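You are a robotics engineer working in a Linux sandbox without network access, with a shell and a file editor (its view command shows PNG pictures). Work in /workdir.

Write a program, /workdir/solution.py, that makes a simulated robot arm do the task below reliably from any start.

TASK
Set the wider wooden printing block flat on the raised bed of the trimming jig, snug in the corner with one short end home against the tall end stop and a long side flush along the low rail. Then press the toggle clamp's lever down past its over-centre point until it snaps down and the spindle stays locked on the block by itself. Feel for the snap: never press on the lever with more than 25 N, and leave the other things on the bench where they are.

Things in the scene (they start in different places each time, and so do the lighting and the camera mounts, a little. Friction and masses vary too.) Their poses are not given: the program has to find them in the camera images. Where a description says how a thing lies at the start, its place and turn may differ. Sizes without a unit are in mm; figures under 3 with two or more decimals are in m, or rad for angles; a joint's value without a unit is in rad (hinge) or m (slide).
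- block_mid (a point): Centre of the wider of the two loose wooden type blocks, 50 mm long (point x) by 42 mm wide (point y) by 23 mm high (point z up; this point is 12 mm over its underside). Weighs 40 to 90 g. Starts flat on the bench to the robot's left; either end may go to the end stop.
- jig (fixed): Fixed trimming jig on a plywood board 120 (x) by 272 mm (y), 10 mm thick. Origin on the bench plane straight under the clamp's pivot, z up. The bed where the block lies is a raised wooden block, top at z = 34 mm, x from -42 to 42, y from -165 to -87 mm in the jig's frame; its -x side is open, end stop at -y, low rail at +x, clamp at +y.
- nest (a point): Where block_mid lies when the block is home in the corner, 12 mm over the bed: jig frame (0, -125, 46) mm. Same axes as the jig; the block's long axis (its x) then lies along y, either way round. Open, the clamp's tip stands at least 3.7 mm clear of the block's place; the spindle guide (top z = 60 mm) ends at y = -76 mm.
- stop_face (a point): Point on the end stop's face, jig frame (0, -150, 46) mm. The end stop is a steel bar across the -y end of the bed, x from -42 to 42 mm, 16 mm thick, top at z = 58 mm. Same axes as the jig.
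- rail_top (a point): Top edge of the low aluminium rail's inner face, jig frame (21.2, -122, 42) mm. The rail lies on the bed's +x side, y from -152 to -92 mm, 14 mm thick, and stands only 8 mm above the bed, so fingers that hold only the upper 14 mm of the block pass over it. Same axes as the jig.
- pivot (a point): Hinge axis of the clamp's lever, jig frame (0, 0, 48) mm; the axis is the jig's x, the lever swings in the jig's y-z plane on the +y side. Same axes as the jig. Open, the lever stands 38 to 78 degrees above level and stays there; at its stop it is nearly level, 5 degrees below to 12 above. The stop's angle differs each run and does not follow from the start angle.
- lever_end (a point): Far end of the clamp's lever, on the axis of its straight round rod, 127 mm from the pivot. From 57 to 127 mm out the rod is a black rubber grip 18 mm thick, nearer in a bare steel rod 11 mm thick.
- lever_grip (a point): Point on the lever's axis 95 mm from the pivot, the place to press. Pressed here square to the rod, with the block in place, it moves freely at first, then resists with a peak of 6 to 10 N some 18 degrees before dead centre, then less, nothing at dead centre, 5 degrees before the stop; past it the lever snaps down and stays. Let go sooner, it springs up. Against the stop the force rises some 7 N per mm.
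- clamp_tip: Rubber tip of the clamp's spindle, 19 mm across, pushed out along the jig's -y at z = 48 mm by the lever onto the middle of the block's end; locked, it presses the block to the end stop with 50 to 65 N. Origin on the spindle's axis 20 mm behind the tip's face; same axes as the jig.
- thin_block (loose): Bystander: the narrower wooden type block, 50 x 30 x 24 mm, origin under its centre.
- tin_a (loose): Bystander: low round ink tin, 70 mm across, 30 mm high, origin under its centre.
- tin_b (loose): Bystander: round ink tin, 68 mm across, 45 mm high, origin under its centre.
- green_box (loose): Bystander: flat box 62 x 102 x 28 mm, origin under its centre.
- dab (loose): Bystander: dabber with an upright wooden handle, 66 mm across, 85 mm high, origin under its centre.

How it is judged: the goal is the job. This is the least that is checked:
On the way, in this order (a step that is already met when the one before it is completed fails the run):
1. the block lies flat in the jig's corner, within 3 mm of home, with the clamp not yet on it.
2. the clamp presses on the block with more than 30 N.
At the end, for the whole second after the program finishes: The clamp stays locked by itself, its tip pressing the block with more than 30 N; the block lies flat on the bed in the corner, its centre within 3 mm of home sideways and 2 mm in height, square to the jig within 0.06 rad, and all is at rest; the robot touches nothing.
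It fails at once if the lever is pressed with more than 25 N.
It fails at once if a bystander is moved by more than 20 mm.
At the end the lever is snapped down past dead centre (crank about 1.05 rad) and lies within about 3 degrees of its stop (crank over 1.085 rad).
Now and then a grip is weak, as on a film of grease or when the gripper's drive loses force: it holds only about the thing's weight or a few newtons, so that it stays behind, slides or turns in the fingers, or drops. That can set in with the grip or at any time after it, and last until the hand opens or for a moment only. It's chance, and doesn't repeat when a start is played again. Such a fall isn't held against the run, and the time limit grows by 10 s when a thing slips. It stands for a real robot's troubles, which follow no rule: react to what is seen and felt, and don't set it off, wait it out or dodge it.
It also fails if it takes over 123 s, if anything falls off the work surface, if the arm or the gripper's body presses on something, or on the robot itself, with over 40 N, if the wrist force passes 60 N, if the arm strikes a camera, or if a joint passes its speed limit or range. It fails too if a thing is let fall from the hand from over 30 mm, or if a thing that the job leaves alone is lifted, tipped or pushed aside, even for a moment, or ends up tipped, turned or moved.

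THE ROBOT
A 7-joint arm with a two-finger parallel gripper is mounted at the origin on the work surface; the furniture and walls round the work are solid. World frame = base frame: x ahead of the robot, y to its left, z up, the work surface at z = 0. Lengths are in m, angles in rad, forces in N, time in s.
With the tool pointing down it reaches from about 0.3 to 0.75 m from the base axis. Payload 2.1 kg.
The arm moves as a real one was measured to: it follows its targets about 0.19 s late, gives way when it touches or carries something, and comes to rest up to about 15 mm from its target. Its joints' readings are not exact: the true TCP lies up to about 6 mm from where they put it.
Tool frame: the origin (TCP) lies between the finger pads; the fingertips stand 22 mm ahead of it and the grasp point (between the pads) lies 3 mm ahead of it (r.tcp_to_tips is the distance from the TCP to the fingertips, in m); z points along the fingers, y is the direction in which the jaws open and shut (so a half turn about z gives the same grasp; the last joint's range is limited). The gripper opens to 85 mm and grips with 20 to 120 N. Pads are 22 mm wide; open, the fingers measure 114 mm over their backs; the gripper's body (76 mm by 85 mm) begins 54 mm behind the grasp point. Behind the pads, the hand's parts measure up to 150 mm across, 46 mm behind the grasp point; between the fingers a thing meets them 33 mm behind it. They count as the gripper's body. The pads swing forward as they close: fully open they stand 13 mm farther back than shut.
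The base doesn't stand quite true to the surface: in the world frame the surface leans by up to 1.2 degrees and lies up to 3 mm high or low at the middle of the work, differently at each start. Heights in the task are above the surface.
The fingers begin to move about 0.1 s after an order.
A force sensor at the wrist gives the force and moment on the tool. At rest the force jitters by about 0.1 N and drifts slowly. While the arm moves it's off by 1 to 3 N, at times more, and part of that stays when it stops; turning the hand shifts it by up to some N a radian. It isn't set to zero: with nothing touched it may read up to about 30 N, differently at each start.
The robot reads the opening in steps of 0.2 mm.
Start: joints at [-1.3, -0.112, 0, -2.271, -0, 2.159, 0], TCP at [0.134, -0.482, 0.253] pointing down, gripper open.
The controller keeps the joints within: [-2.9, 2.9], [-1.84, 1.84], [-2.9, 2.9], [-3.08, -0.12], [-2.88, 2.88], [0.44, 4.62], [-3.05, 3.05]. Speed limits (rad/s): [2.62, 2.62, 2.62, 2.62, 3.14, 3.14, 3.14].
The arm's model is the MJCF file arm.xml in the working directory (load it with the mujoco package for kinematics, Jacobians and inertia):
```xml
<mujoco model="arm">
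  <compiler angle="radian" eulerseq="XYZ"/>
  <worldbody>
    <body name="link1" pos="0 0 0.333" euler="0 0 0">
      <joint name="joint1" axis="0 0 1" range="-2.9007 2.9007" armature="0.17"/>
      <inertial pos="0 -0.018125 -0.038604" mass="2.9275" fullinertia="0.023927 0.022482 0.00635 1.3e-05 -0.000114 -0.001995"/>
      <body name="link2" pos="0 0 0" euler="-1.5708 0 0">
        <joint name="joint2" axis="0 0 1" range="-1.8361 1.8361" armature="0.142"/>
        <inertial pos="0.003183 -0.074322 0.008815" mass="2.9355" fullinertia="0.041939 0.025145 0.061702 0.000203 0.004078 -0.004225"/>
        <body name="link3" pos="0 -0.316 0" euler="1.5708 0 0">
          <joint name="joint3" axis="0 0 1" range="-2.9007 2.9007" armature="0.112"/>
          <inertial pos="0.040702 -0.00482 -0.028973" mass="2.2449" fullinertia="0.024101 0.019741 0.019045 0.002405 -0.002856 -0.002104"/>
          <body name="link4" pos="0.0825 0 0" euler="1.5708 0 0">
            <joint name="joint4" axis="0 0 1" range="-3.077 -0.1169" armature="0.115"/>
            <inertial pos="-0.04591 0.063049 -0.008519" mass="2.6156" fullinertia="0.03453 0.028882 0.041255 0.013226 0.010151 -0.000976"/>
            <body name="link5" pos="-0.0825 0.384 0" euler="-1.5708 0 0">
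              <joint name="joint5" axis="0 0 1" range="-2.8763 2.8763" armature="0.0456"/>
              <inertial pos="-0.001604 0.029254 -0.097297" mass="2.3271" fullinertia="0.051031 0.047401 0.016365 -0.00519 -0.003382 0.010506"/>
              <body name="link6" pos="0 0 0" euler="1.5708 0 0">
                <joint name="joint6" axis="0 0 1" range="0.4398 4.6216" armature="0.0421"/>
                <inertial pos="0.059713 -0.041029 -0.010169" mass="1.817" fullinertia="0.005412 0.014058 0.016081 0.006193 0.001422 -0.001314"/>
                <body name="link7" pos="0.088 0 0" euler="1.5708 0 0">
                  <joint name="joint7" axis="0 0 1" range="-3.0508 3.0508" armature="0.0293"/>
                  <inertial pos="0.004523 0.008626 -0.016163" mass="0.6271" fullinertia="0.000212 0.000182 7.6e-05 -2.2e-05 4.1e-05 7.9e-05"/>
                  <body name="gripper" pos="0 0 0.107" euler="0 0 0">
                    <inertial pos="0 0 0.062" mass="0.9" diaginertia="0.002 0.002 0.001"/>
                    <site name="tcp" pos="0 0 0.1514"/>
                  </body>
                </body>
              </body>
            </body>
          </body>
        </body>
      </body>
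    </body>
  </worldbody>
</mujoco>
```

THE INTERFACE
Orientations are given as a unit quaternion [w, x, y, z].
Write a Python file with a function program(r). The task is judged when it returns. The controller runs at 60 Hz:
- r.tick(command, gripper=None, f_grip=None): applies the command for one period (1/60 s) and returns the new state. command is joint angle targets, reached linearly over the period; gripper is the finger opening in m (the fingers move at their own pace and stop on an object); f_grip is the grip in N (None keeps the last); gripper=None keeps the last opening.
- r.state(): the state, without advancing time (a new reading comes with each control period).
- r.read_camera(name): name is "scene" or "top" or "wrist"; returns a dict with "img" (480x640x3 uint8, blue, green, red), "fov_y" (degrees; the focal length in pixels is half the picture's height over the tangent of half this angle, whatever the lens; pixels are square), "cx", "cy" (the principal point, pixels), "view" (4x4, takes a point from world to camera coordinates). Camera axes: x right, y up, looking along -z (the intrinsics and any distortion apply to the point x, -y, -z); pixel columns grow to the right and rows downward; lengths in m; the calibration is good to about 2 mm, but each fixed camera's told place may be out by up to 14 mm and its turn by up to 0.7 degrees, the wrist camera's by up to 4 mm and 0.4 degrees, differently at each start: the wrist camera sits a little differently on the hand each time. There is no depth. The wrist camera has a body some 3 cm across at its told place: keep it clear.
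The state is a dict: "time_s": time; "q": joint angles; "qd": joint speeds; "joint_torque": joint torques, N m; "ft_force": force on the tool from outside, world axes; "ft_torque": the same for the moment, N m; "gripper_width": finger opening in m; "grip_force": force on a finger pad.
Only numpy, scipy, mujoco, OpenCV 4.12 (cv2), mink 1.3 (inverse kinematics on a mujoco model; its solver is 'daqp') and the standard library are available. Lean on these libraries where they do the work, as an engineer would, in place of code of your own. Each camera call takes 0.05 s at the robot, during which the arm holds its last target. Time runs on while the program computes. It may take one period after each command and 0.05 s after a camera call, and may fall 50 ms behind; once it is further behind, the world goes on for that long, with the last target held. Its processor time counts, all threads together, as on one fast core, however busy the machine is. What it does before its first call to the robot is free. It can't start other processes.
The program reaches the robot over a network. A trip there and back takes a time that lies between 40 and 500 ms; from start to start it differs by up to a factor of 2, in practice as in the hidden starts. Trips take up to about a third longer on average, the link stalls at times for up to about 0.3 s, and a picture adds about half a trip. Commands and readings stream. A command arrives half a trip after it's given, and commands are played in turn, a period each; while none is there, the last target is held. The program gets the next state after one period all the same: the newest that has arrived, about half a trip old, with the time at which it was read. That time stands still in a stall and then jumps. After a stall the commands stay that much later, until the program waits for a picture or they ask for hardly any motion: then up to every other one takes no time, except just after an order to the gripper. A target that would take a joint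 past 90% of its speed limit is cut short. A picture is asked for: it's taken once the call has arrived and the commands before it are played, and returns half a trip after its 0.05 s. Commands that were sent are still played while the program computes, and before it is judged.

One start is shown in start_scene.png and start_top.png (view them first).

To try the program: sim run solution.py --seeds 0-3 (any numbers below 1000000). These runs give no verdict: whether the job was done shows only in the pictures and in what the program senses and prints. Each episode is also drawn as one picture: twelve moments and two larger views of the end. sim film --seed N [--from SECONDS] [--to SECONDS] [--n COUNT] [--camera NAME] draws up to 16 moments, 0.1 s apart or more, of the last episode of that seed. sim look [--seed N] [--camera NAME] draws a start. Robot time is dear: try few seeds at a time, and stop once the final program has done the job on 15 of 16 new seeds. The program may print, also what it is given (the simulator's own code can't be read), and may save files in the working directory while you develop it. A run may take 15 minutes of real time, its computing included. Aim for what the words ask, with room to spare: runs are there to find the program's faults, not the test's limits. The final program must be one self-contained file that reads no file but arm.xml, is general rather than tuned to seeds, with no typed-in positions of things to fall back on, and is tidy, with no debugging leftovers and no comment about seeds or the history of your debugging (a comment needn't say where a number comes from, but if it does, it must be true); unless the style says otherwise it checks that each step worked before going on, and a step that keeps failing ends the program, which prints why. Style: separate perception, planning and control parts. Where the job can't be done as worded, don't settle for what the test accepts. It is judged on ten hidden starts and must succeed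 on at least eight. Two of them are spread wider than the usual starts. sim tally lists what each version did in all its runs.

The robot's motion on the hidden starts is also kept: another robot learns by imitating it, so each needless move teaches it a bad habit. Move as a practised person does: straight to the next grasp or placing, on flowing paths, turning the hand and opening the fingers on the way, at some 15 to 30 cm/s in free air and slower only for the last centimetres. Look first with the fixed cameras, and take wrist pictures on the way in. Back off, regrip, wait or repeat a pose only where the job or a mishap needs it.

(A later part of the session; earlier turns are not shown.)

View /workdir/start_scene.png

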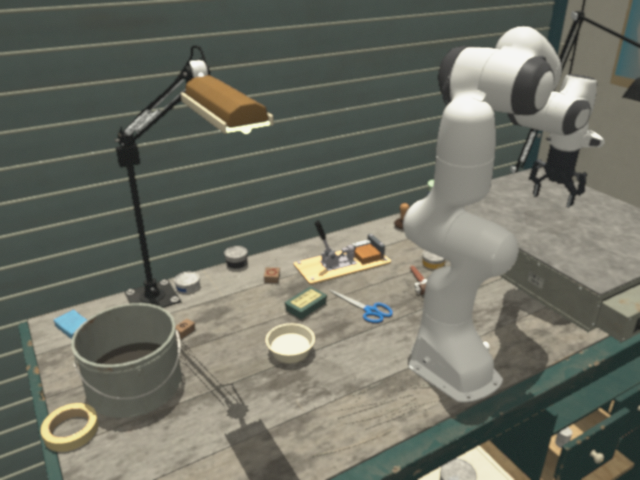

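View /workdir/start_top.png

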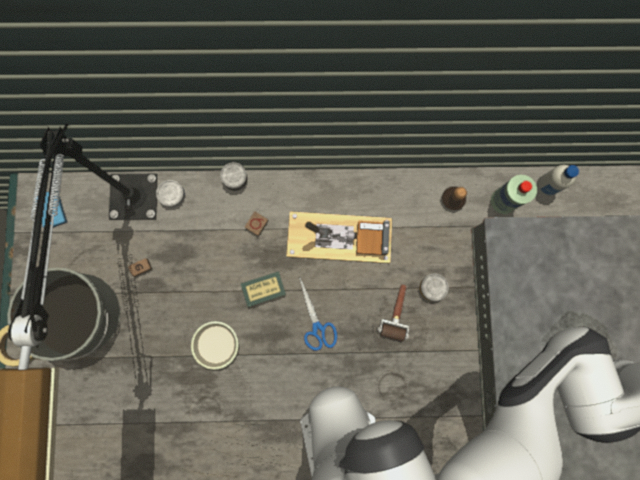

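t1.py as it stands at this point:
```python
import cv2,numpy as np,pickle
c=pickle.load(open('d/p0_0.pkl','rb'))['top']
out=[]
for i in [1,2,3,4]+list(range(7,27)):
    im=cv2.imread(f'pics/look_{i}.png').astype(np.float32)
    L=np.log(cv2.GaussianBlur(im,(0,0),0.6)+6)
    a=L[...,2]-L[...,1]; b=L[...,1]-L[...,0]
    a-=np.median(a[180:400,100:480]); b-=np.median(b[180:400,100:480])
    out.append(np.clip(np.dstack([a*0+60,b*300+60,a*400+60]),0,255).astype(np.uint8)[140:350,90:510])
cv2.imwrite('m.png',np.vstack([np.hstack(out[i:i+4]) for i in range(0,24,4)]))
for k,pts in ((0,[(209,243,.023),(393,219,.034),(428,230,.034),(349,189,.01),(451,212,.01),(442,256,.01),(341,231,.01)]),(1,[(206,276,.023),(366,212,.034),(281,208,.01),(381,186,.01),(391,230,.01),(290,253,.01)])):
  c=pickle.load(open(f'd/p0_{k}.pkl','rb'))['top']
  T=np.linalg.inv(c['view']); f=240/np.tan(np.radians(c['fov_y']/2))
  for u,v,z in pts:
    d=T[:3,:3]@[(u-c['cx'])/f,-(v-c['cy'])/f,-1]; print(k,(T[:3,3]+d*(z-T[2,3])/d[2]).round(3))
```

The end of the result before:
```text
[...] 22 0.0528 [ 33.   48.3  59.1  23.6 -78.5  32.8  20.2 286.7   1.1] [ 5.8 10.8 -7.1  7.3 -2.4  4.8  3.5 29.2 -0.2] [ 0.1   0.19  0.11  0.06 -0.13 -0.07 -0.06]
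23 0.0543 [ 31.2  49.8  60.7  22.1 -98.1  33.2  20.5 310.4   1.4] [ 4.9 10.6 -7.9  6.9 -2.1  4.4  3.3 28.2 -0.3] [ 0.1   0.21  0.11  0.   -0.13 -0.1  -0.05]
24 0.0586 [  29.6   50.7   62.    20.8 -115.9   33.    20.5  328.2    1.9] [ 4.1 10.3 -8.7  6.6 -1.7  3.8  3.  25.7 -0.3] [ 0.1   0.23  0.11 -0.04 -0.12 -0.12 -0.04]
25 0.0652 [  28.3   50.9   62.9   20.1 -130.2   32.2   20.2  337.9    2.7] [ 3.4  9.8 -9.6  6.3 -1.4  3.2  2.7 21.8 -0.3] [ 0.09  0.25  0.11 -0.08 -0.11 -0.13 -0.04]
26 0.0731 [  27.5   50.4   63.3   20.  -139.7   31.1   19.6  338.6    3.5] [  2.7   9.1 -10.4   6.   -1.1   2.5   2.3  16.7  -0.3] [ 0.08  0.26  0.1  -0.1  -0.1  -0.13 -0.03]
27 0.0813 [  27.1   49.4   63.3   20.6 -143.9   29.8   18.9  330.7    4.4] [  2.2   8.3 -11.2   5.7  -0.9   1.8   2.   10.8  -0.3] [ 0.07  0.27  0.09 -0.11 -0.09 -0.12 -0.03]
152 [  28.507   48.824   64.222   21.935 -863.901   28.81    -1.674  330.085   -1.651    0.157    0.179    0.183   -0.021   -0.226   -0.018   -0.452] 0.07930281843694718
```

```bash
cd /workdir; mkdir -p w top; i=0; for n in 1 2 3 4 $(seq 7 26); do cp pics/look_$n.png top/$i.png; i=$((i+1)); done; for s in $(seq 0 23); do f=$(sim look --seed $s --camera wrist | cut -d' ' -f2); cp $f w/$s.png; done; python -c "
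import pickle,cv2,numpy as np
log,P=pickle.load(open('d/p1.pkl','rb'))
z=lambda im,x,y,w,h,s:cv2.resize(im[y:y+h,x:x+w],None,fx=s,fy=s,interpolation=cv2.INTER_CUBIC)
g=lambda im:(255*(im/255.)**.5).astype(np.uint8)
A=np.hstack([z(P[3][1]['img'],150,150,160,160,5),z(P[6][1]['img'],130,160,200,200,4)])
B=np.hstack([z(g(cv2.imread('w/0.png')),40,280,160,160,5),z(g(cv2.imread('w/0.png')),330,280,160,160,5)])
cv2.imwrite('m.png',np.vstack([A,B]))
I=[g(cv2.imread(f'w/{i}.png'))[260:440,20:500] for i in range(24)]
cv2.imwrite('m2.png',np.vstack([np.hstack(I[i:i+4]) for i in range(0,24,4)]))"
```

View /workdir/m.png

View /workdir/m2.png

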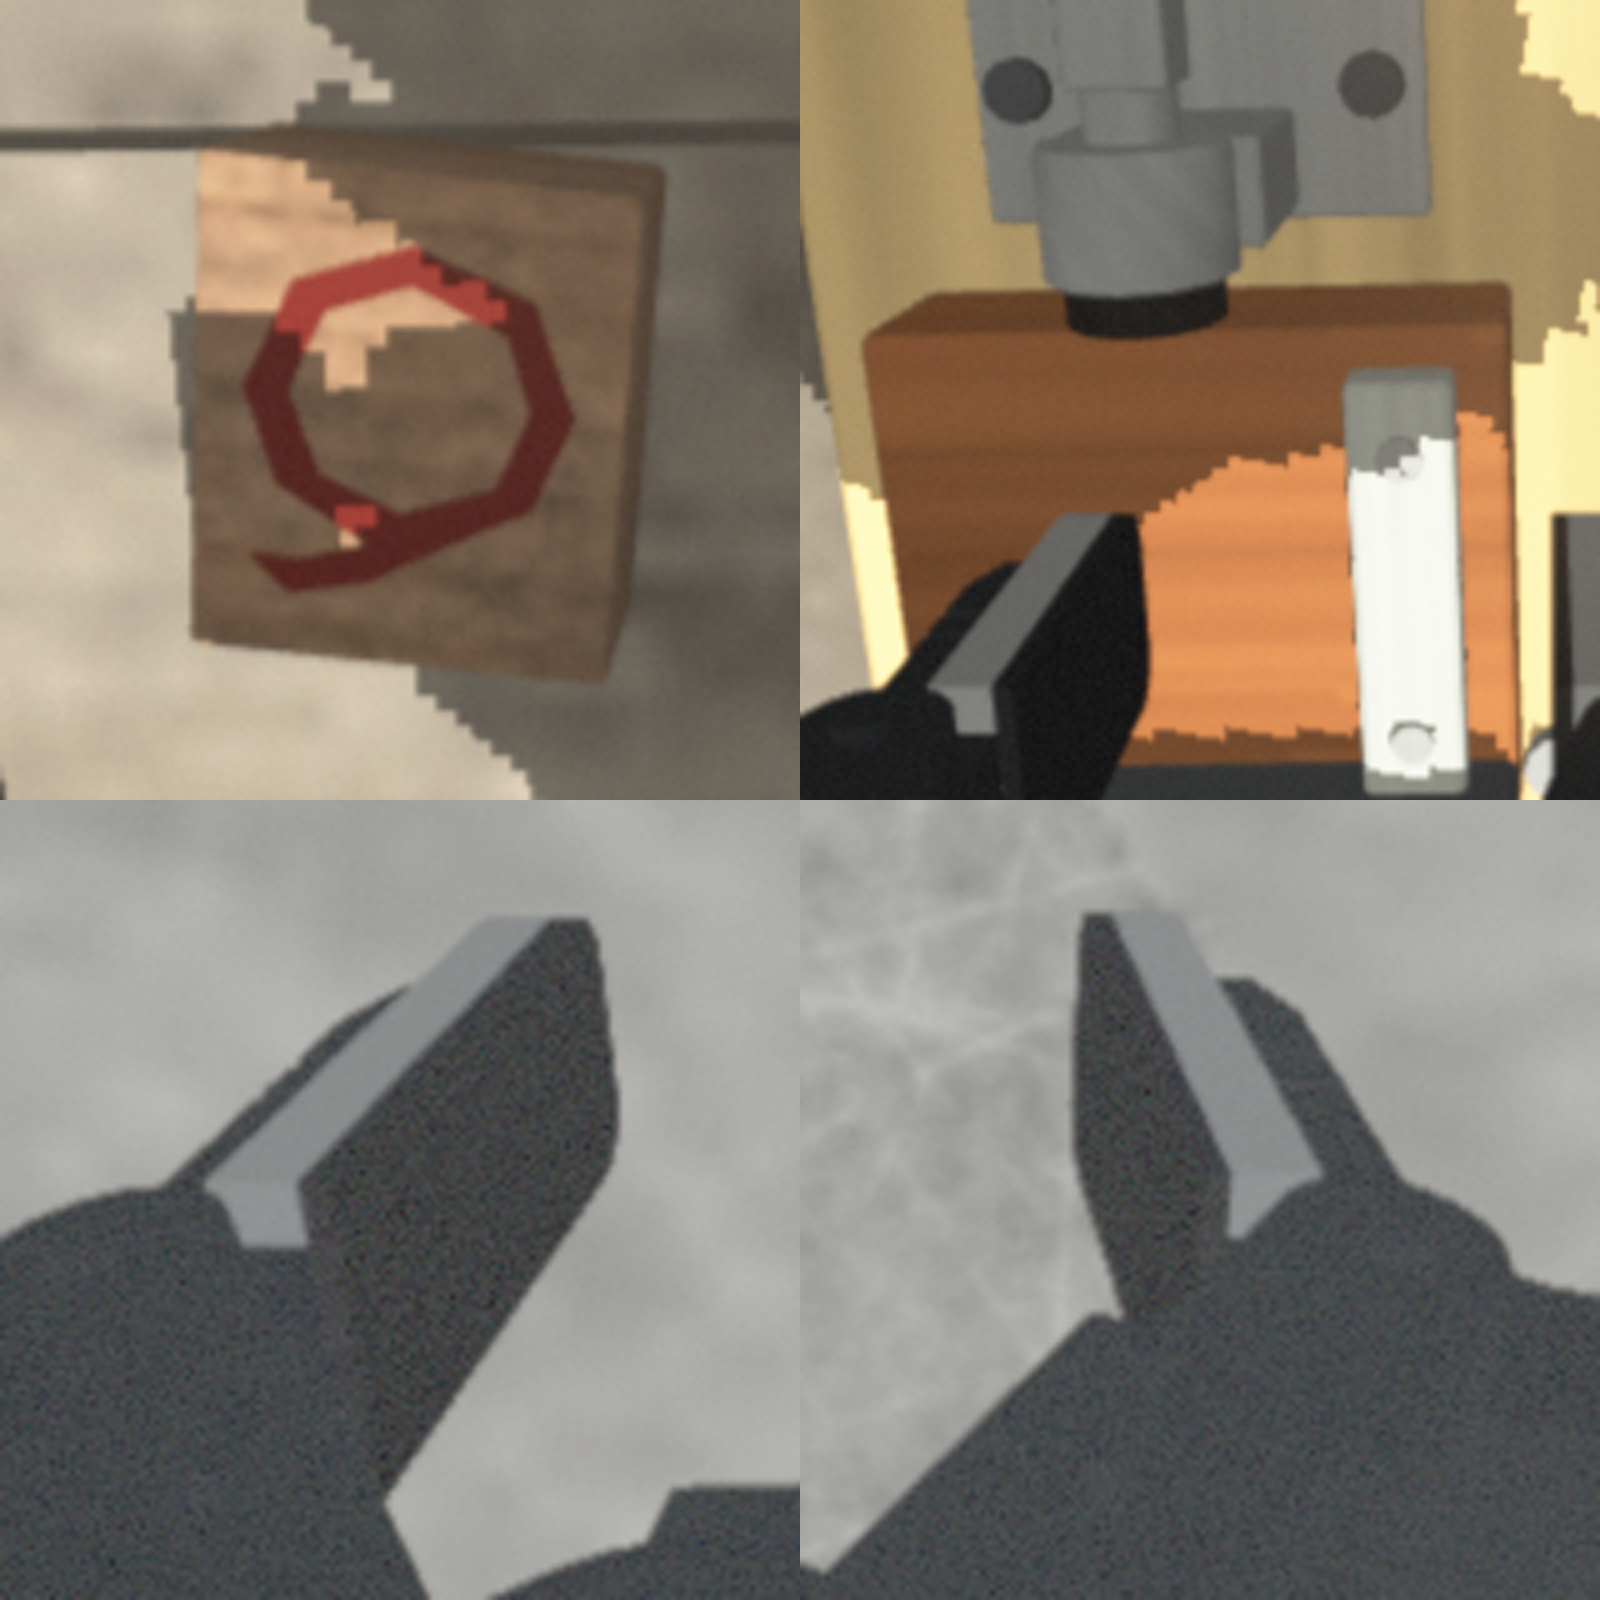

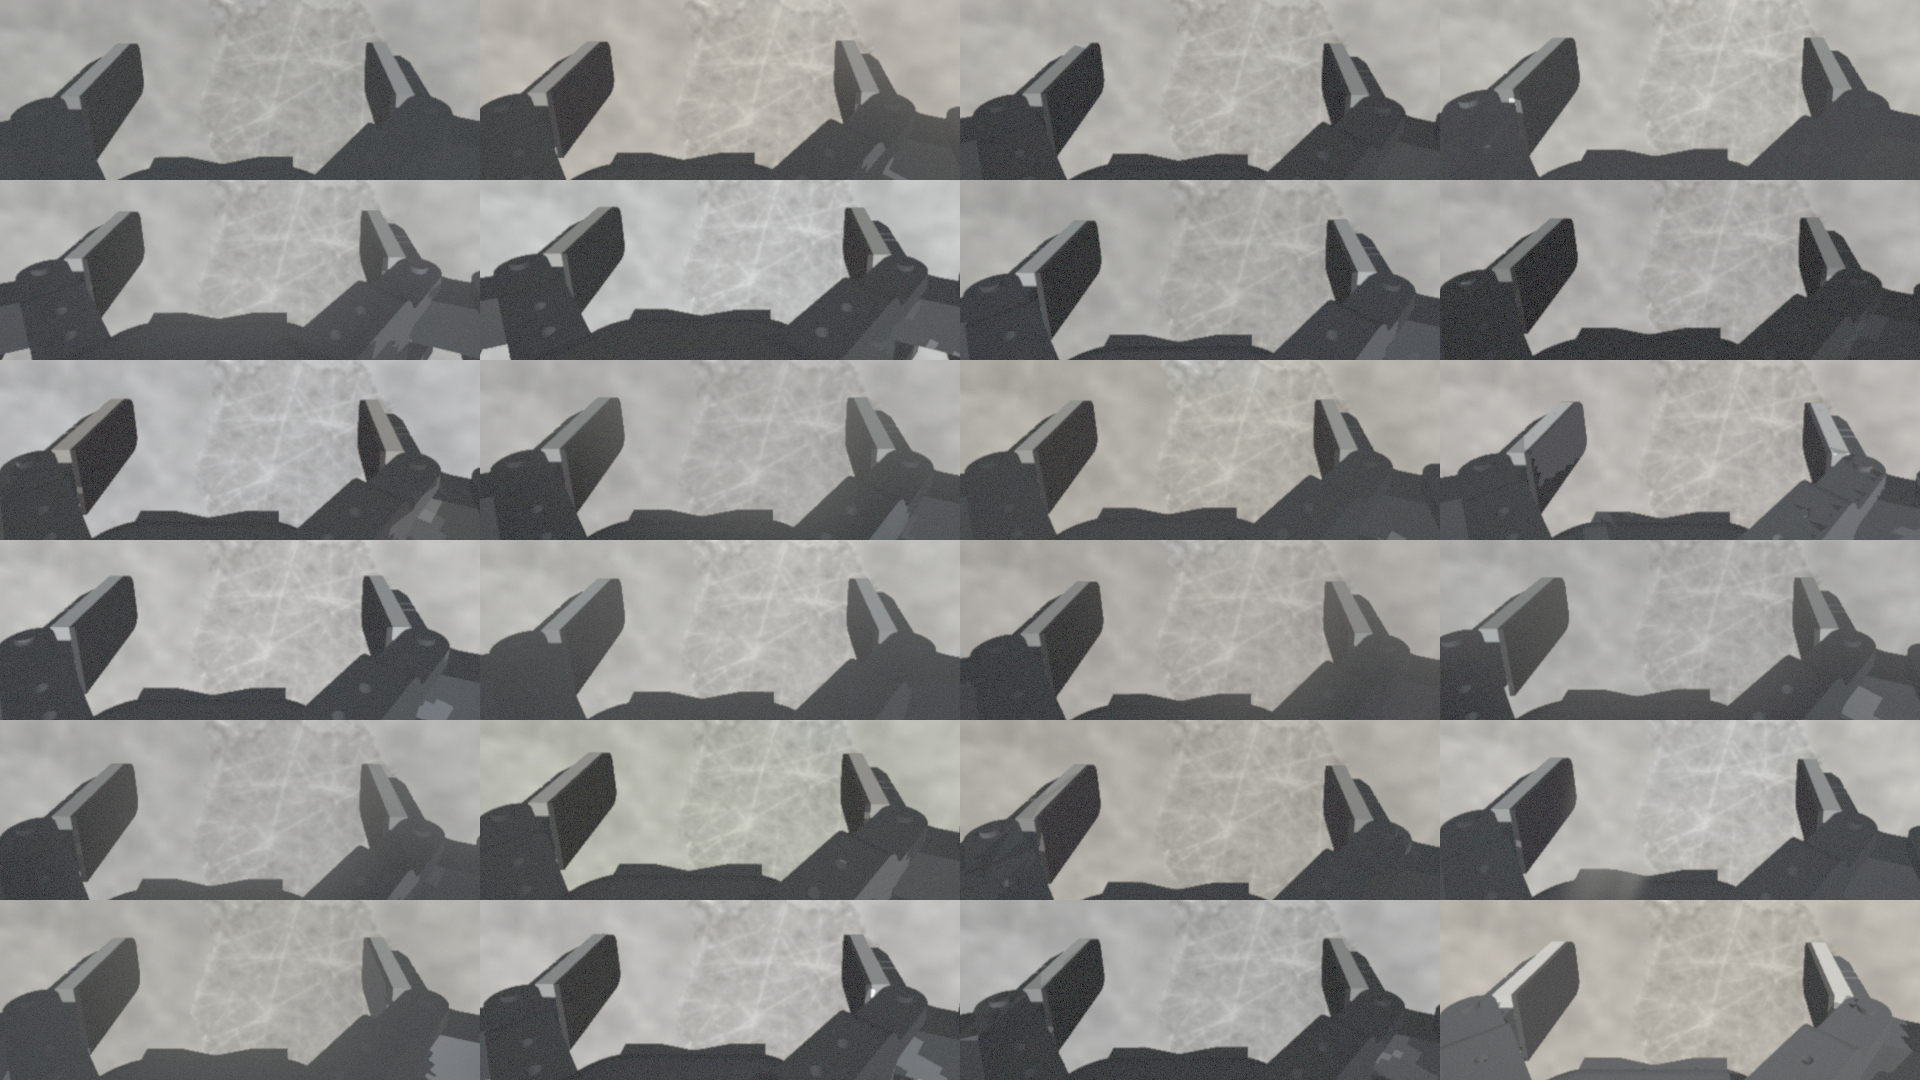

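```bash
cd /workdir; cat > t4.py <<'E'
import pickle,cv2,numpy as np
log,P=pickle.load(open('d/p1.pkl','rb'))
def ch(im,u,v):
    p=im[v-2:v+3,u-2:u+3].reshape(-1,3).mean(0); L=np.log(p+8); return p.round(),round(L[2]-L[1],2),round(L[1]-L[0],2)
im=P[6][1]['img']
for n,u,v in [('board sh',160,150),('board',325,150),('bed sh',180,260),('bed',250,300),('rail',280,300),('rail sh',280,262),('plate',260,140),('bench',400,200),('bench sh',40,100),('stop',230,392),('stopface',240,365),('tip',215,237)]: print(n,ch(im,u,v))
im=P[3][1]['img']
for n,u,v in [('blk',198,190),('blk sh',265,200),('Q',215,204),('Qsh',260,230),('bench',150,230),('bsh',320,230),('thin',440,295)]: print(n,ch(im,u,v))
out=[]
for k,z in ((1,.01),(5,.01),(8,.01),(0,.01)):
    c=P[k][1];f=240/np.tan(np.radians(c['fov_y']/2))
    s=0.0005; Y,X=np.meshgrid(.22-np.arange(800)*s,.72-np.arange(640)*s)
    Q=np.dstack([X,Y,X*0+z,X*0+1])@c['view'].T
    out.append(cv2.remap(c['img'],(c['cx']+f*Q[...,0]/-Q[...,2]).astype('f'),(c['cy']-f*Q[...,1]/-Q[...,2]).astype('f'),1))
cv2.imwrite('m.png',np.vstack([np.hstack(out[:2]),np.hstack(out[2:])]))
E
python t4.py
```

View /workdir/m.png

```text
board sh (array([103., 148., 172.]), np.float64(0.14), np.float64(0.34))
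board (array([172., 237., 251.]), np.float64(0.06), np.float64(0.31))
bed sh (array([ 52.,  85., 133.]), np.float64(0.41), np.float64(0.44))
bed (array([ 82., 137., 216.]), np.float64(0.43), np.float64(0.47))
rail (array([241., 248., 247.]), np.float64(-0.0), np.float64(0.03))
rail sh (array([133., 144., 144.]), np.float64(0.0), np.float64(0.07))
plate (array([123., 129., 131.]), np.float64(0.02), np.float64(0.05))
bench (array([149., 167., 178.]), np.float64(0.06), np.float64(0.11))
bench sh (array([73., 83., 88.]), np.float64(0.06), np.float64(0.11))
stop (array([123., 123., 119.]), np.float64(-0.04), np.float64(-0.0))
stopface (array([53., 53., 51.]), np.float64(-0.03), np.float64(-0.01))
tip (array([31., 34., 36.]), np.float64(0.05), np.float64(0.07))
blk (array([129., 168., 212.]), np.float64(0.22), np.float64(0.25))
blk sh (array([ 72.,  92., 115.]), np.float64(0.2), np.float64(0.23))
Q (array([ 86., 108., 182.]), np.float64(0.5), np.float64(0.21))
Qsh (array([36., 41., 88.]), np.float64(0.67), np.float64(0.1))
bench (array([154., 174., 188.]), np.float64(0.07), np.float64(0.11))
bsh (array([ 85.,  95., 102.]), np.float64(0.07), np.float64(0.1))
thin (array([135., 176., 221.]), np.float64(0.22), np.float64(0.25))
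```

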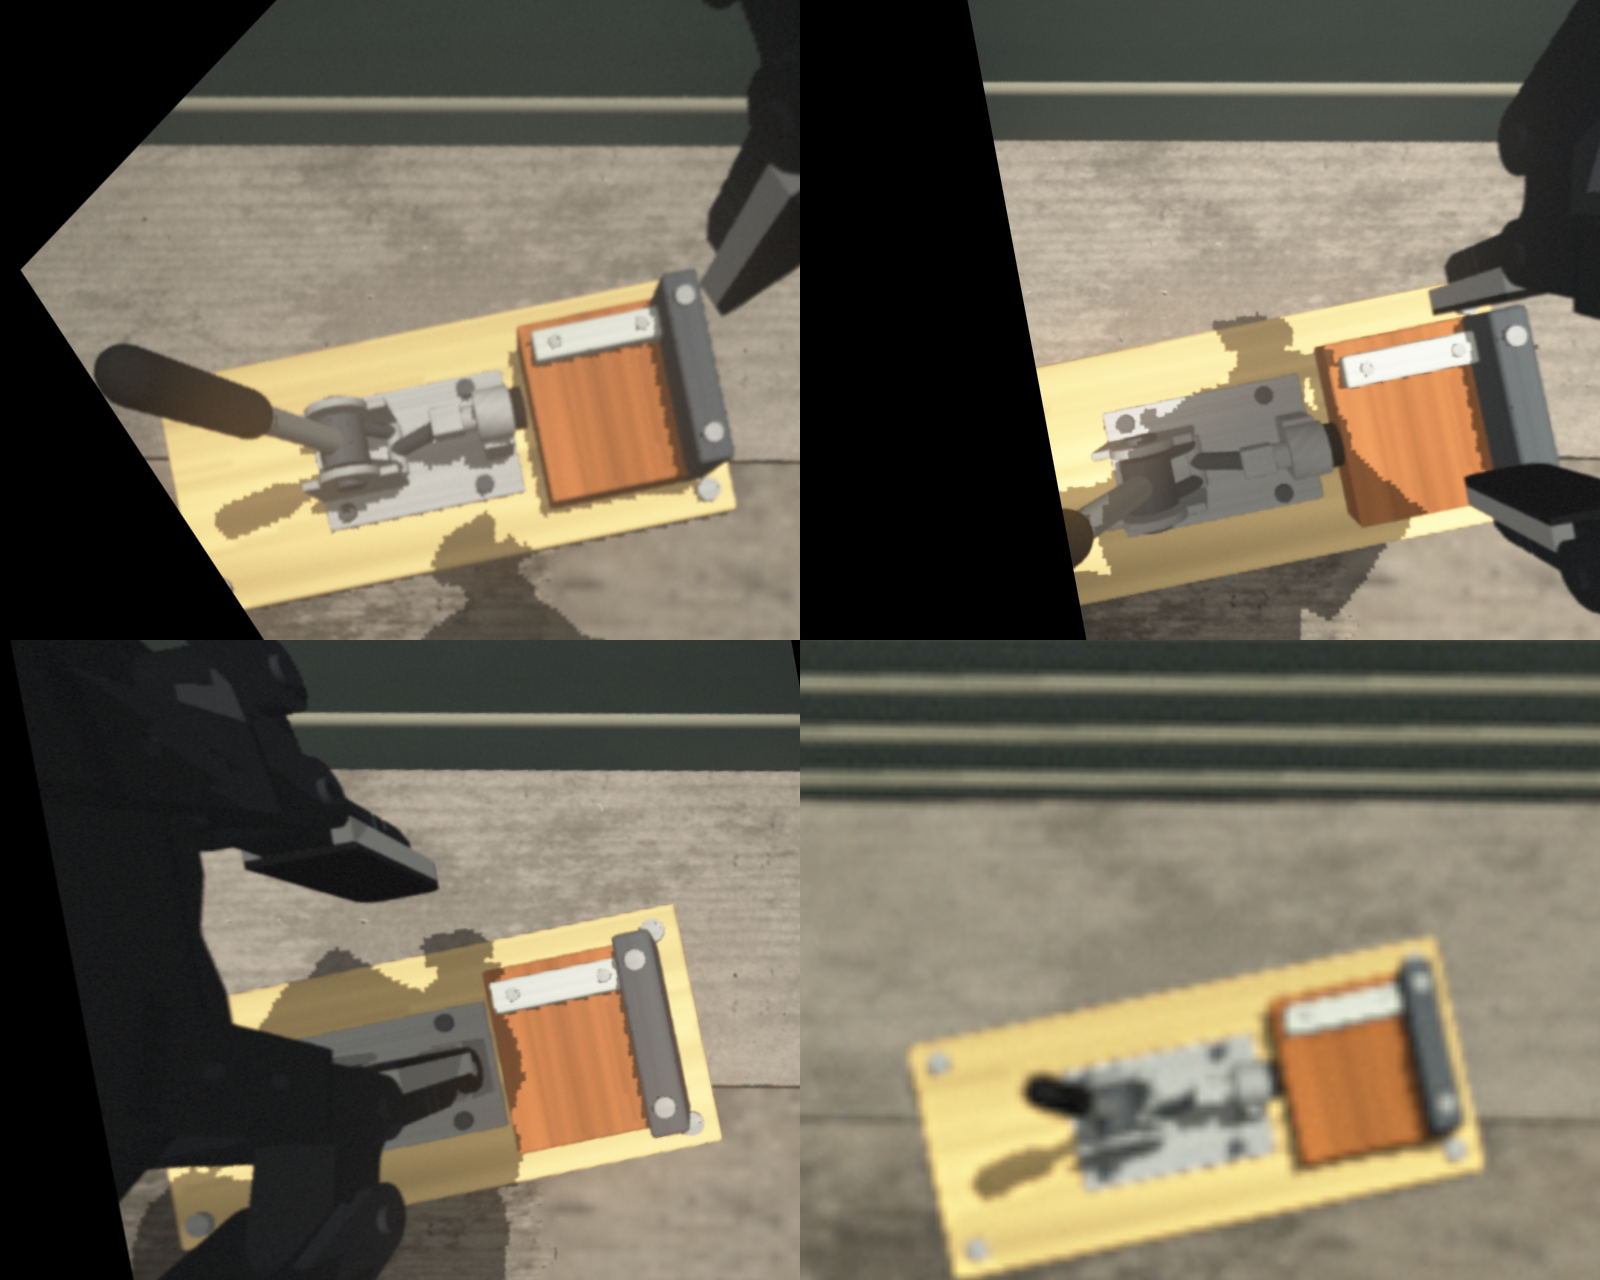

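```bash
cd /workdir; cat > a_head.py <<'E'
"""Seat the wider type block in the trimming jig and lock it with the toggle clamp.

Parts: models of the things, perception, planning, control, and the job that joins them.
Poses are 4x4 matrices. Lengths are in m, except in the box tables, which are in mm.
"""
from collections import deque, namedtuple

import cv2
import mink
import mujoco
import numpy as np
from scipy.interpolate import BSpline
from scipy.optimize import least_squares
from scipy.spatial.transform import Rotation

cv2.setNumThreads(1)


class Failure(Exception):
    """A step cannot be done; the program ends and prints why."""


def pose(position=(0, 0, 0), turn=(0, 0, 0)):
    """Pose from a position and a rotation vector."""
    T = np.eye(4)
    T[:3, :3] = cv2.Rodrigues(np.array(turn, float))[0]
    T[:3, 3] = position
    return T


def apply(T, points):
    return np.asarray(points) @ T[:3, :3].T + T[:3, 3]


def between(A, B):
    """Pose B as seen from frame A."""
    return np.linalg.inv(A) @ B


def heading(T):
    return np.arctan2(T[1, 0], T[0, 0])


def wrap(angle, period=2 * np.pi):
    return (angle + period / 2) % period - period / 2


# ======================================================================================
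# Models of the things
# ======================================================================================

# Colours are (log red/green, log green/blue) relative to the bench, which shadows leave alone.
BENCH, PLYWOOD, BED_WOOD, METAL = (0, 0), (0.04, 0.22), (0.36, 0.35), (-0.06, -0.07)
BLOCK_WOOD = (0.16, 0.15)
Box = namedtuple("Box", "low high colour")


def box(x, y, z, colour=None):
    """A box from its extents in mm. One without a colour only hides what is behind it."""
    low, high = np.sort([x, y, z], axis=1).T / 1000
    return Box(low, high, colour)


BLOCK_SIZE = np.array([0.050, 0.042, 0.0233])
BLOCK = [Box(-BLOCK_SIZE / 2, BLOCK_SIZE / 2, BLOCK_WOOD)]
JIG = [
    box((-60, 60), (-177, 95), (0, 10), PLYWOOD),        # board
    box((-42, 42), (-165, -87), (10, 34), BED_WOOD),     # bed
    box((21.2, 35.2), (-152, -92), (34, 42), METAL),     # rail
    box((-42, 42), (-166, -150), (34, 58), METAL),       # end stop
    box((-30, 30), (-80, 18), (10, 14), METAL),          # clamp's base plate
    box((-14, 14), (-98, -20), (36, 61)),                # spindle
    box((-22, 22), (-30, 28), (14, 72)),                 # clamp's body
]
BED_TOP, RAIL_TOP = 0.034, 0.042
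NEST = np.array([0, -0.125, BED_TOP + BLOCK_SIZE[2] / 2])
PIVOT = np.array([0, 0, 0.048])
GRIP_SPAN, GRIP_RADIUS, PRESS_AT = (0.057, 0.127), 0.009, 0.095
PAD_HALF_WIDTH, PAD_LENGTH, FULL_OPENING = 0.011, 0.0375, 0.0854


def tip_reach(opening):
    """How far the fingertips stand ahead of the TCP: the pads swing forward as they close."""
    return np.interp(opening, [0, 0.02, 0.042, 0.06, 0.073, FULL_OPENING],
                     [0.022, 0.0214, 0.0194, 0.0165, 0.0132, 0.009])


def hand_boxes(opening):
    """The hand in the tool frame, as far as it hides things from the wrist camera."""
    half, tip = 500 * opening, 1000 * tip_reach(opening)
    boxes = [box((-38, 38), (-45, 45), (-90, -48))]
    for side in (-1, 1):
        boxes += [box((-12, 12), (side * (half - 1), side * (half + 9)), (-50, tip + 1)),
                  box((-15, 15), (side * half, side * (half + 22)), (-50, tip - 18)),
                  box((-21, 21), (side * 12, side * (half + 45)), (-70, tip - 42))]
    return boxes


def lever_point(angle, along, above=0.0):
    """Point in the jig frame, `along` the lever from the pivot and `above` its axis."""
    c, s = np.cos(angle), np.sin(angle)
    return PIVOT + np.stack([0 * c * along, along * c - above * s, along * s + above * c], -1)


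E
cat > b_perc.py <<'E'
# ======================================================================================
# Perception
# ======================================================================================

class Picture:
    """A camera picture with its geometry. `mount` corrects the camera's told pose."""

    def __init__(self, shot, mount=np.eye(4)):
        self.camera = np.linalg.inv(shot["view"]) @ mount
        self.view = np.linalg.inv(self.camera)
        self.focal = shot["img"].shape[0] / 2 / np.tan(np.radians(shot["fov_y"]) / 2)
        self.centre = np.array([shot["cx"], shot["cy"]])
        self.size = np.array(shot["img"].shape[1::-1])
        self.bgr = cv2.GaussianBlur(shot["img"].astype(np.float32), (0, 0), 0.6)
        log = cv2.log(self.bgr + 8)
        self.colour = np.dstack([log[..., 2] - log[..., 1], log[..., 1] - log[..., 0]])

    def project(self, points):
        p = apply(self.view, points)
        return self.centre + self.focal * p[..., :2] * (-1, 1) / p[..., 2:]

    def shows(self, pixels, margin=4):
        return np.all((pixels > margin) & (pixels < self.size - margin), axis=-1)

    def on_plane(self, pixels, height):
        """Where the rays through the pixels meet a level plane."""
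        xy = (np.asarray(pixels) - self.centre) * (1, -1) / self.focal
        rays = np.c_[xy, -np.ones(len(xy))] @ self.camera[:3, :3].T
        return self.camera[:3, 3] + rays * (height - self.camera[2, 3]) / rays[:, 2:]

    def bench_colour(self):
        return np.median(self.colour[self.size[1] // 4:self.size[1] * 3 // 4:4, ::4], axis=(0, 1))


def sample(image, pixels):
    """Image values at an (n, m, 2) array of pixel positions."""
    return cv2.remap(image, pixels.astype(np.float32), None, cv2.INTER_LINEAR,
                     borderMode=cv2.BORDER_REPLICATE)


def colours_seen(eye, targets, bodies):
    """Cast rays at (pose, boxes) bodies: the colour each meets first, and that box's number."""
    depths, colours = [np.full(len(targets), 1e3)], [BENCH]
    for T, boxes in bodies:
        origin = apply(np.linalg.inv(T), eye)
        rays = (targets - eye) @ T[:3, :3] + 1e-12
        for b in boxes:
            a, c = (b.low - origin) / rays, (b.high - origin) / rays
            enter, leave = np.minimum(a, c).max(1), np.maximum(a, c).min(1)
            depths.append(np.where((enter < leave) & (enter > 0), enter, np.inf))
            colours.append(b.colour or (np.nan, np.nan))
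    first = np.argmin(depths, axis=0)
    return np.array(colours)[first], first - 1


Edges = namedtuple("Edges", "points normals contrast")


def outline(picture, T, boxes, others=(), spacing=3.0):
    """Visible outline of a body: body points, outward picture normals, expected colour steps."""
    eye = picture.camera[:3, 3]
    local_eye = apply(np.linalg.inv(T), eye)
    pixel = np.linalg.norm(local_eye) / picture.focal
    points, outward, owner = [], [], []
    for number, b in enumerate(boxes):
        if b.colour is None:
            continue
        ends = np.array([b.low, b.high])
        facing = np.array([local_eye < b.low, local_eye > b.high])
        for i, j, k in ((0, 1, 2), (1, 2, 0), (2, 0, 1)):
            steps = np.arange(b.low[i] + 2 * pixel, b.high[i] - 2 * pixel, spacing * pixel)
            for sj, sk in ((0, 0), (0, 1), (1, 0), (1, 1)):
                if facing[sj, j] == facing[sk, k] or not len(steps):
                    continue
                p = np.empty((len(steps), 3))
                p[:, i], p[:, j], p[:, k] = steps, ends[sj, j], ends[sk, k]
                n = np.cross(np.eye(3)[i], p[0] - local_eye)
                n *= np.sign(n @ (p[0] - ends.mean(0))) / np.linalg.norm(n)
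                points.append(p)
                outward.append(np.tile(n, (len(p), 1)))
                owner.append(np.full(len(p), number))
    points, outward, owner = map(np.concatenate, (points, outward, owner))
    bodies = [(T, boxes), *others]
    inner, hit = colours_seen(eye, apply(T, points - 1.5 * pixel * outward), bodies)
    outer, _ = colours_seen(eye, apply(T, points + 1.5 * pixel * outward), bodies)
    contrast = np.nan_to_num(inner - outer)
    plane = outward @ (picture.view @ T)[:3, :3].T
    normals = plane[:, :2] * (1, -1) / np.linalg.norm(plane[:, :2], axis=1, keepdims=True)
    keep = ((hit == owner) & (np.linalg.norm(contrast, axis=1) > 0.1)
            & picture.shows(picture.project(apply(T, points))))
    return Edges(points[keep], normals[keep], contrast[keep])


def step_strength(picture, edges, pixels, gap):
    """Colour step across the edges at (n, m, 2) pixels; 1 means as expected."""
    across = gap * edges.normals[:, None]
    step = sample(picture.colour, pixels - across) - sample(picture.colour, pixels + across)
    unit = edges.contrast / np.sum(edges.contrast ** 2, axis=1, keepdims=True)
    along = np.einsum("nmc,nc->nm", step, unit)
    off = step[..., 0] * unit[:, None, 1] - step[..., 1] * unit[:, None, 0]
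    return along - 0.5 * np.abs(off)


def peak_offsets(response, offsets):
    """Position and height of each row's peak, finer than the sampling."""
    rows = np.arange(len(response))
    i = np.clip(response.argmax(1), 1, len(offsets) - 2)
    a, b, c = response[rows, i - 1], response[rows, i], response[rows, i + 1]
    shift = np.clip((a - c) / (2 * np.minimum(a - 2 * b + c, -1e-6)), -1, 1)
    return offsets[i] + shift * (offsets[1] - offsets[0]), b


def brightness_step(picture, pixels, normals):
    across = 0.7 * normals[:, None]
    return sample(picture.bgr, pixels + across) - sample(picture.bgr, pixels - across)


def align(picture, T, points, normals, seen, prior, spread):
    """Pose that lays body points on the edges seen, and stays within `spread` of `prior`."""
    offset = between(prior, T)
    start = np.r_[offset[:3, 3], Rotation.from_matrix(offset[:3, :3]).as_rotvec()]

    def residuals(x):
        pixels = picture.project(apply(prior @ pose(x[:3], x[3:]), points))
        miss = np.sum((pixels - seen) * normals, axis=1)
        return np.r_[np.sign(miss) * np.sqrt(np.log1p(miss ** 2)), x / spread]

    x = least_squares(residuals, start, x_scale=[1e-3] * 3 + [1e-2] * 3, max_nfev=10,
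                      xtol=1e-3, ftol=1e-3).x
    return prior @ pose(x[:3], x[3:])


Fit = namedtuple("Fit", "pose support")


def refine(picture, T, boxes, spread, others=(), radii=(7, 4, 2)):
    """Fit a body's outline to the picture. `support` is the share of the outline found there."""
    prior = T
    for radius in radii:
        edges = outline(picture, T, boxes, others)
        if len(edges.points) < 12:
            return Fit(T, 0.0)
        offsets = np.arange(-radius, radius + 0.1, 0.5)
        pixels = picture.project(apply(T, edges.points))
        line = pixels[:, None] + offsets[:, None] * edges.normals[:, None]
        response = np.minimum(step_strength(picture, edges, line, 1.5), 2.0)
        found = response.max(1) > 0.35
        if radius == radii[-1]:         # brightness places an edge more finely than colour does
            response = np.linalg.norm(brightness_step(picture, line, edges.normals), axis=2)
        if found.sum() < 10:
            return Fit(T, 0.0)
        seen = pixels + peak_offsets(response, offsets)[0][:, None] * edges.normals
        T = align(picture, T, edges.points[found], edges.normals[found], seen[found], prior, spread)
    pixels = picture.project(apply(T, edges.points))[:, None]
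    return Fit(T, float(np.mean(step_strength(picture, edges, pixels, 2.0) > 0.35)))


def search(picture, guesses, boxes, reach, others=()):
    """Slide each guess over a level grid; return the poses, best match first."""
    results = []
    for T in guesses:
        edges = outline(picture, T, boxes, others, spacing=6.0)
        if len(edges.points) < 8:
            continue
        step = 4 * np.linalg.norm(picture.camera[:3, 3] - T[:3, 3]) / picture.focal
        axis = step * np.arange(-np.ceil(reach / step), np.ceil(reach / step) + 1)
        shifts = np.array([(x, y, 0) for x in axis for y in axis])
        pixels = picture.project(apply(T, edges.points)[:, None] + shifts)
        strength = step_strength(picture, edges, pixels, 3.5)
        score = np.clip(np.minimum(strength, 2.5 - strength), -0.3, 0.8).sum(0) / (len(pixels) + 10)
        results.append((score.max(), pose(shifts[score.argmax()]) @ T))
    return [T for _, T in sorted(results, key=lambda r: -r[0])]


def patches(picture, mask, height):
    """Blobs of a mask laid on a level plane: centre, (long, short) sides, long side's heading."""
    for contour in cv2.findContours(mask.astype(np.uint8), cv2.RETR_EXTERNAL,
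                                    cv2.CHAIN_APPROX_SIMPLE)[0]:
        if cv2.contourArea(contour) > 20:
            flat = picture.on_plane(contour[:, 0], height)[:, :2]
            centre, sides, angle = cv2.minAreaRect((1000 * flat).astype(np.float32))
            yield (np.r_[np.array(centre) / 1000, height], np.sort(sides)[::-1] / 1000,
                   np.radians(angle + 90 * (sides[1] > sides[0])))


def calibrate_wrist(shot, tool):
    """Correction to the wrist camera's told pose, from the edges of the open finger pads."""
    picture = Picture(shot)
    tip, run = tip_reach(FULL_OPENING), np.linspace(0, 1, 16)[:, None]
    points, normals = [], []
    for side in (-1, 1):
        y, w = side * FULL_OPENING / 2, PAD_HALF_WIDTH
        for a, b in (((-0.005, y, tip), (0.005, y, tip)),
                     ((w, y, tip - 0.008), (w, y, tip - (0.030 if side > 0 else 0.019))),
                     ((-w, y + side * 0.002, tip - 0.008), (-w, y + side * 0.002, tip - 0.034))):
            line = np.array(a) + run * np.subtract(b, a)
            start, end, middle = picture.project(apply(tool, [a, b, (0, y, tip - 0.015)]))
            normal = (end - start)[::-1] * (1, -1) / np.linalg.norm(end - start)
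            points.append(line)
            normals.append(np.tile(normal * np.sign(normal @ (start - middle)), (len(line), 1)))
    points, normals = np.concatenate(points), np.concatenate(normals)

    axis = np.arange(-16.0, 17)
    shifts = np.array([(u, v) for u in axis for v in axis])
    pixels = picture.project(apply(tool, points))[:, None] + shifts
    across = 2 * normals[:, None]
    rise = (sample(picture.bgr, pixels + across) - sample(picture.bgr, pixels - across)).mean(2)
    pixels = pixels[:, np.clip(rise, -20, 20).sum(0).argmax()]
    T = tool
    for radius in (5, 3, 2):
        offsets = np.arange(-radius, radius + 0.1, 0.5)
        line = pixels[:, None] + offsets[:, None] * normals[:, None]
        shift, _ = peak_offsets(brightness_step(picture, line, normals).mean(2), offsets)
        seen = pixels + shift[:, None] * normals
        T = align(picture, T, points, normals, seen, tool, np.array([0.004] * 3 + [0.002] * 3))
        pixels = picture.project(apply(T, points))
    if np.median(np.abs(shift)) > 1.0:
        raise Failure("the wrist camera does not show the open fingers clearly")
    return picture.view @ tool @ np.linalg.inv(T) @ picture.camera


def find_jig(picture):
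    """The jig in a picture of the whole bench."""
    colour = picture.colour - picture.bench_colour()
    guesses = []
    for centre, sides, _ in patches(picture, colour.min(2) > 0.17, BED_TOP):
        if 0.06 < sides[0] < 0.11 and sides[1] > 0.04:
            guesses += [pose(centre, (0, 0, a)) @ pose((0, 0.12, -BED_TOP))
                        for a in np.radians(np.arange(-60, 61, 6))]
    spread = np.array([0.02, 0.02, 0.001, 0.001, 0.001, 0.2])
    fits = [refine(picture, T, JIG, spread, radii=(4, 2))
            for T in search(picture, guesses, JIG, 0.02)[:2]]
    best = max(fits, key=lambda f: f.support, default=None)
    if best is None or best.support < 0.4:
        raise Failure("the jig is not to be seen")
    return best.pose


def refit_jig(picture, guess, others, reach):
    """The jig in a wrist picture, within `reach` of the guess; None if it is not there."""
    about_nest = [guess @ pose(NEST, (0, 0, a)) @ pose(-NEST) for a in (-0.03, 0, 0.03)]
    spread = np.array([0.02, 0.02, 0.02, 0.006, 0.006, 0.05])
    for T in search(picture, about_nest, JIG, reach, others)[:2]:
        fit = refine(picture, T, JIG, spread, others, radii=(10, 6, 3, 2))
        if fit.support > 0.55:
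            return fit.pose
    return None


def lever_angle(picture, jig):
    """The lever's angle above level: where its black grip is darkest against its surround."""
    angles = np.radians(np.arange(-8.0, 85))[:, None]
    along = np.linspace(GRIP_SPAN[0] + 0.004, GRIP_SPAN[1] + 0.004, 14)
    grey = picture.bgr.mean(2)

    def shade(points):
        return np.log(sample(grey, picture.project(apply(jig, points))) + 8).mean(1)

    grip = shade(lever_point(angles, along))
    beyond = shade(lever_point(angles, GRIP_SPAN[1] + np.array([0.016, 0.02, 0.024])))
    return float(angles[np.argmax(0.5 * beyond - grip), 0])


def letter_marks(picture, height):
    """Places of red marks of the size of the wider block's letter."""
    colour = picture.colour - picture.bench_colour()
    red = (colour[..., 0] - colour[..., 1] > 0.16) & (colour[..., 0] > 0.24)
    red = cv2.morphologyEx(red.astype(np.uint8), cv2.MORPH_CLOSE, np.ones((3, 3), np.uint8))
    return [centre for centre, sides, _ in patches(picture, red, height)
            if sides[0] < 0.052 and sides[1] > 0.017]
E
cat > dbg.py <<'E'
import pickle,time
exec(open('a_head.py').read()+open('b_perc.py').read())
np.set_printoptions(precision=4,suppress=True,linewidth=160)
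M=mujoco.MjModel.from_xml_path('arm.xml');D=mujoco.MjData(M)
def FK(q):
    D.qpos[:]=q;mujoco.mj_kinematics(M,D);T=np.eye(4);T[:3,:3]=D.site_xmat[0].reshape(3,3);T[:3,3]=D.site_xpos[0];return T
def show(T): return '%s mm %s deg'%((T[:3,3]*1e3).round(1),Rotation.from_matrix(T[:3,:3]).as_euler('xyz',degrees=True).round(2))
def draw(pic,items,s=2):
    im=cv2.resize(pic.bgr.astype(np.uint8),None,fx=s,fy=s,interpolation=cv2.INTER_CUBIC)
    for T,b,o in items:
        for u in pic.project(apply(T,outline(pic,T,b,o).points)): cv2.circle(im,tuple(np.round((u+.5)*s-.5).astype(int).tolist()),1,(0,255,0) if b is JIG else (255,0,0),-1)
    return im
E
cat > t5.py <<'E'
from dbg import *
o=pickle.load(open('d/p0_0.pkl','rb')); tool=FK(o['s']['q']); R=[]
for i in range(24):
    sh=dict(o['wrist'],img=cv2.imread(f'w/{i}.png')); t=time.time()
    try: m=calibrate_wrist(sh,tool)
    except Failure as e: print(e); continue
    c=np.linalg.inv(sh['view']); d=(between(tool,c@m)-between(tool,c))[:3,3]*1e3; R.append(d); print(i,d.round(1),show(m),round(time.time()-t,3))
print(np.mean(R,0),np.std(R,0))
log,P=pickle.load(open('d/p1.pkl','rb'))
top=Picture(P[0][1]);t=time.time();J=find_jig(top);print(show(J),np.degrees(lever_angle(top,J)),time.time()-t,letter_marks(top,.023))
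m=calibrate_wrist(dict(o['wrist'],img=cv2.imread('w/1.png')),tool)
out=[]
for k in (1,5,6,7,8,9):
    pic=Picture(P[k][1],m); oth=[(FK(P[k][2]['q']),hand_boxes(P[k][2]['gripper_width']))]
    t=time.time();T=refit_jig(pic,J,oth,0.03); print(k,time.time()-t,T is not None and (show(T@pose(NEST)),np.degrees(lever_angle(pic,T))))
    out.append(draw(pic,[(J if T is None else T,JIG,oth)])[:800,200:900])
cv2.imwrite('m.png',np.vstack([np.hstack(out[:3]),np.hstack(out[3:])]))
for i in range(24):
    top=Picture(dict(P[0][1],img=cv2.imread(f'top/{i}.png')));J=find_jig(top);print(i,show(J),np.degrees(lever_angle(top,J)).round(),refine(top,J,JIG,np.ones(6)*1e-4,radii=(2,)).support,letter_marks(top,.023))
E
python t5.py
```

View /workdir/m.png

```text
the wrist camera does not show the open fingers clearly
the wrist camera does not show the open fingers clearly
the wrist camera does not show the open fingers clearly
the wrist camera does not show the open fingers clearly
the wrist camera does not show the open fingers clearly
the wrist camera does not show the open fingers clearly
the wrist camera does not show the open fingers clearly
the wrist camera does not show the open fingers clearly
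the wrist camera does not show the open fingers clearly
the wrist camera does not show the open fingers clearly
the wrist camera does not show the open fingers clearly
the wrist camera does not show the open fingers clearly
12 [ 0. -0. -0.] [ 0. -0.  0.] mm [0. 0. 0.] deg 0.038
the wrist camera does not show the open fingers clearly
the wrist camera does not show the open fingers clearly
the wrist camera does not show the open fingers clearly
the wrist camera does not show the open fingers clearly
17 [ 0. -0.  0.] [ 0.  0. -0.] mm [-0.  0.  0.] deg 0.039
the wrist camera does not show the open fingers clearly
the wrist camera does not show the open fingers clearly
20 [ 0. -0.  0.] [ 0. -0. -0.] mm [0. 0. 0.] deg 0.035
the wrist camera does not show the open fingers clearly
the wrist camera does not show the open fingers clearly
the wrist camera does not show the open fingers clearly
[ 0. -0.  0.] [0. 0. 0.]
[476.2  66.8   0. ] mm [-0.  0. 12.] deg 75.0 0.1930227279663086 [array([0.3446, 0.3587, 0.023 ]), array([ 0.5772, -0.4885,  0.023 ])]
Traceback (most recent call last):
  File "/workdir/t5.py", line 11, in <module>
    m=calibrate_wrist(dict(o['wrist'],img=cv2.imread('w/1.png')),tool)
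  File "<string>", line 322, in calibrate_wrist
dbg.Failure: the wrist camera does not show the open fingers clearly
```

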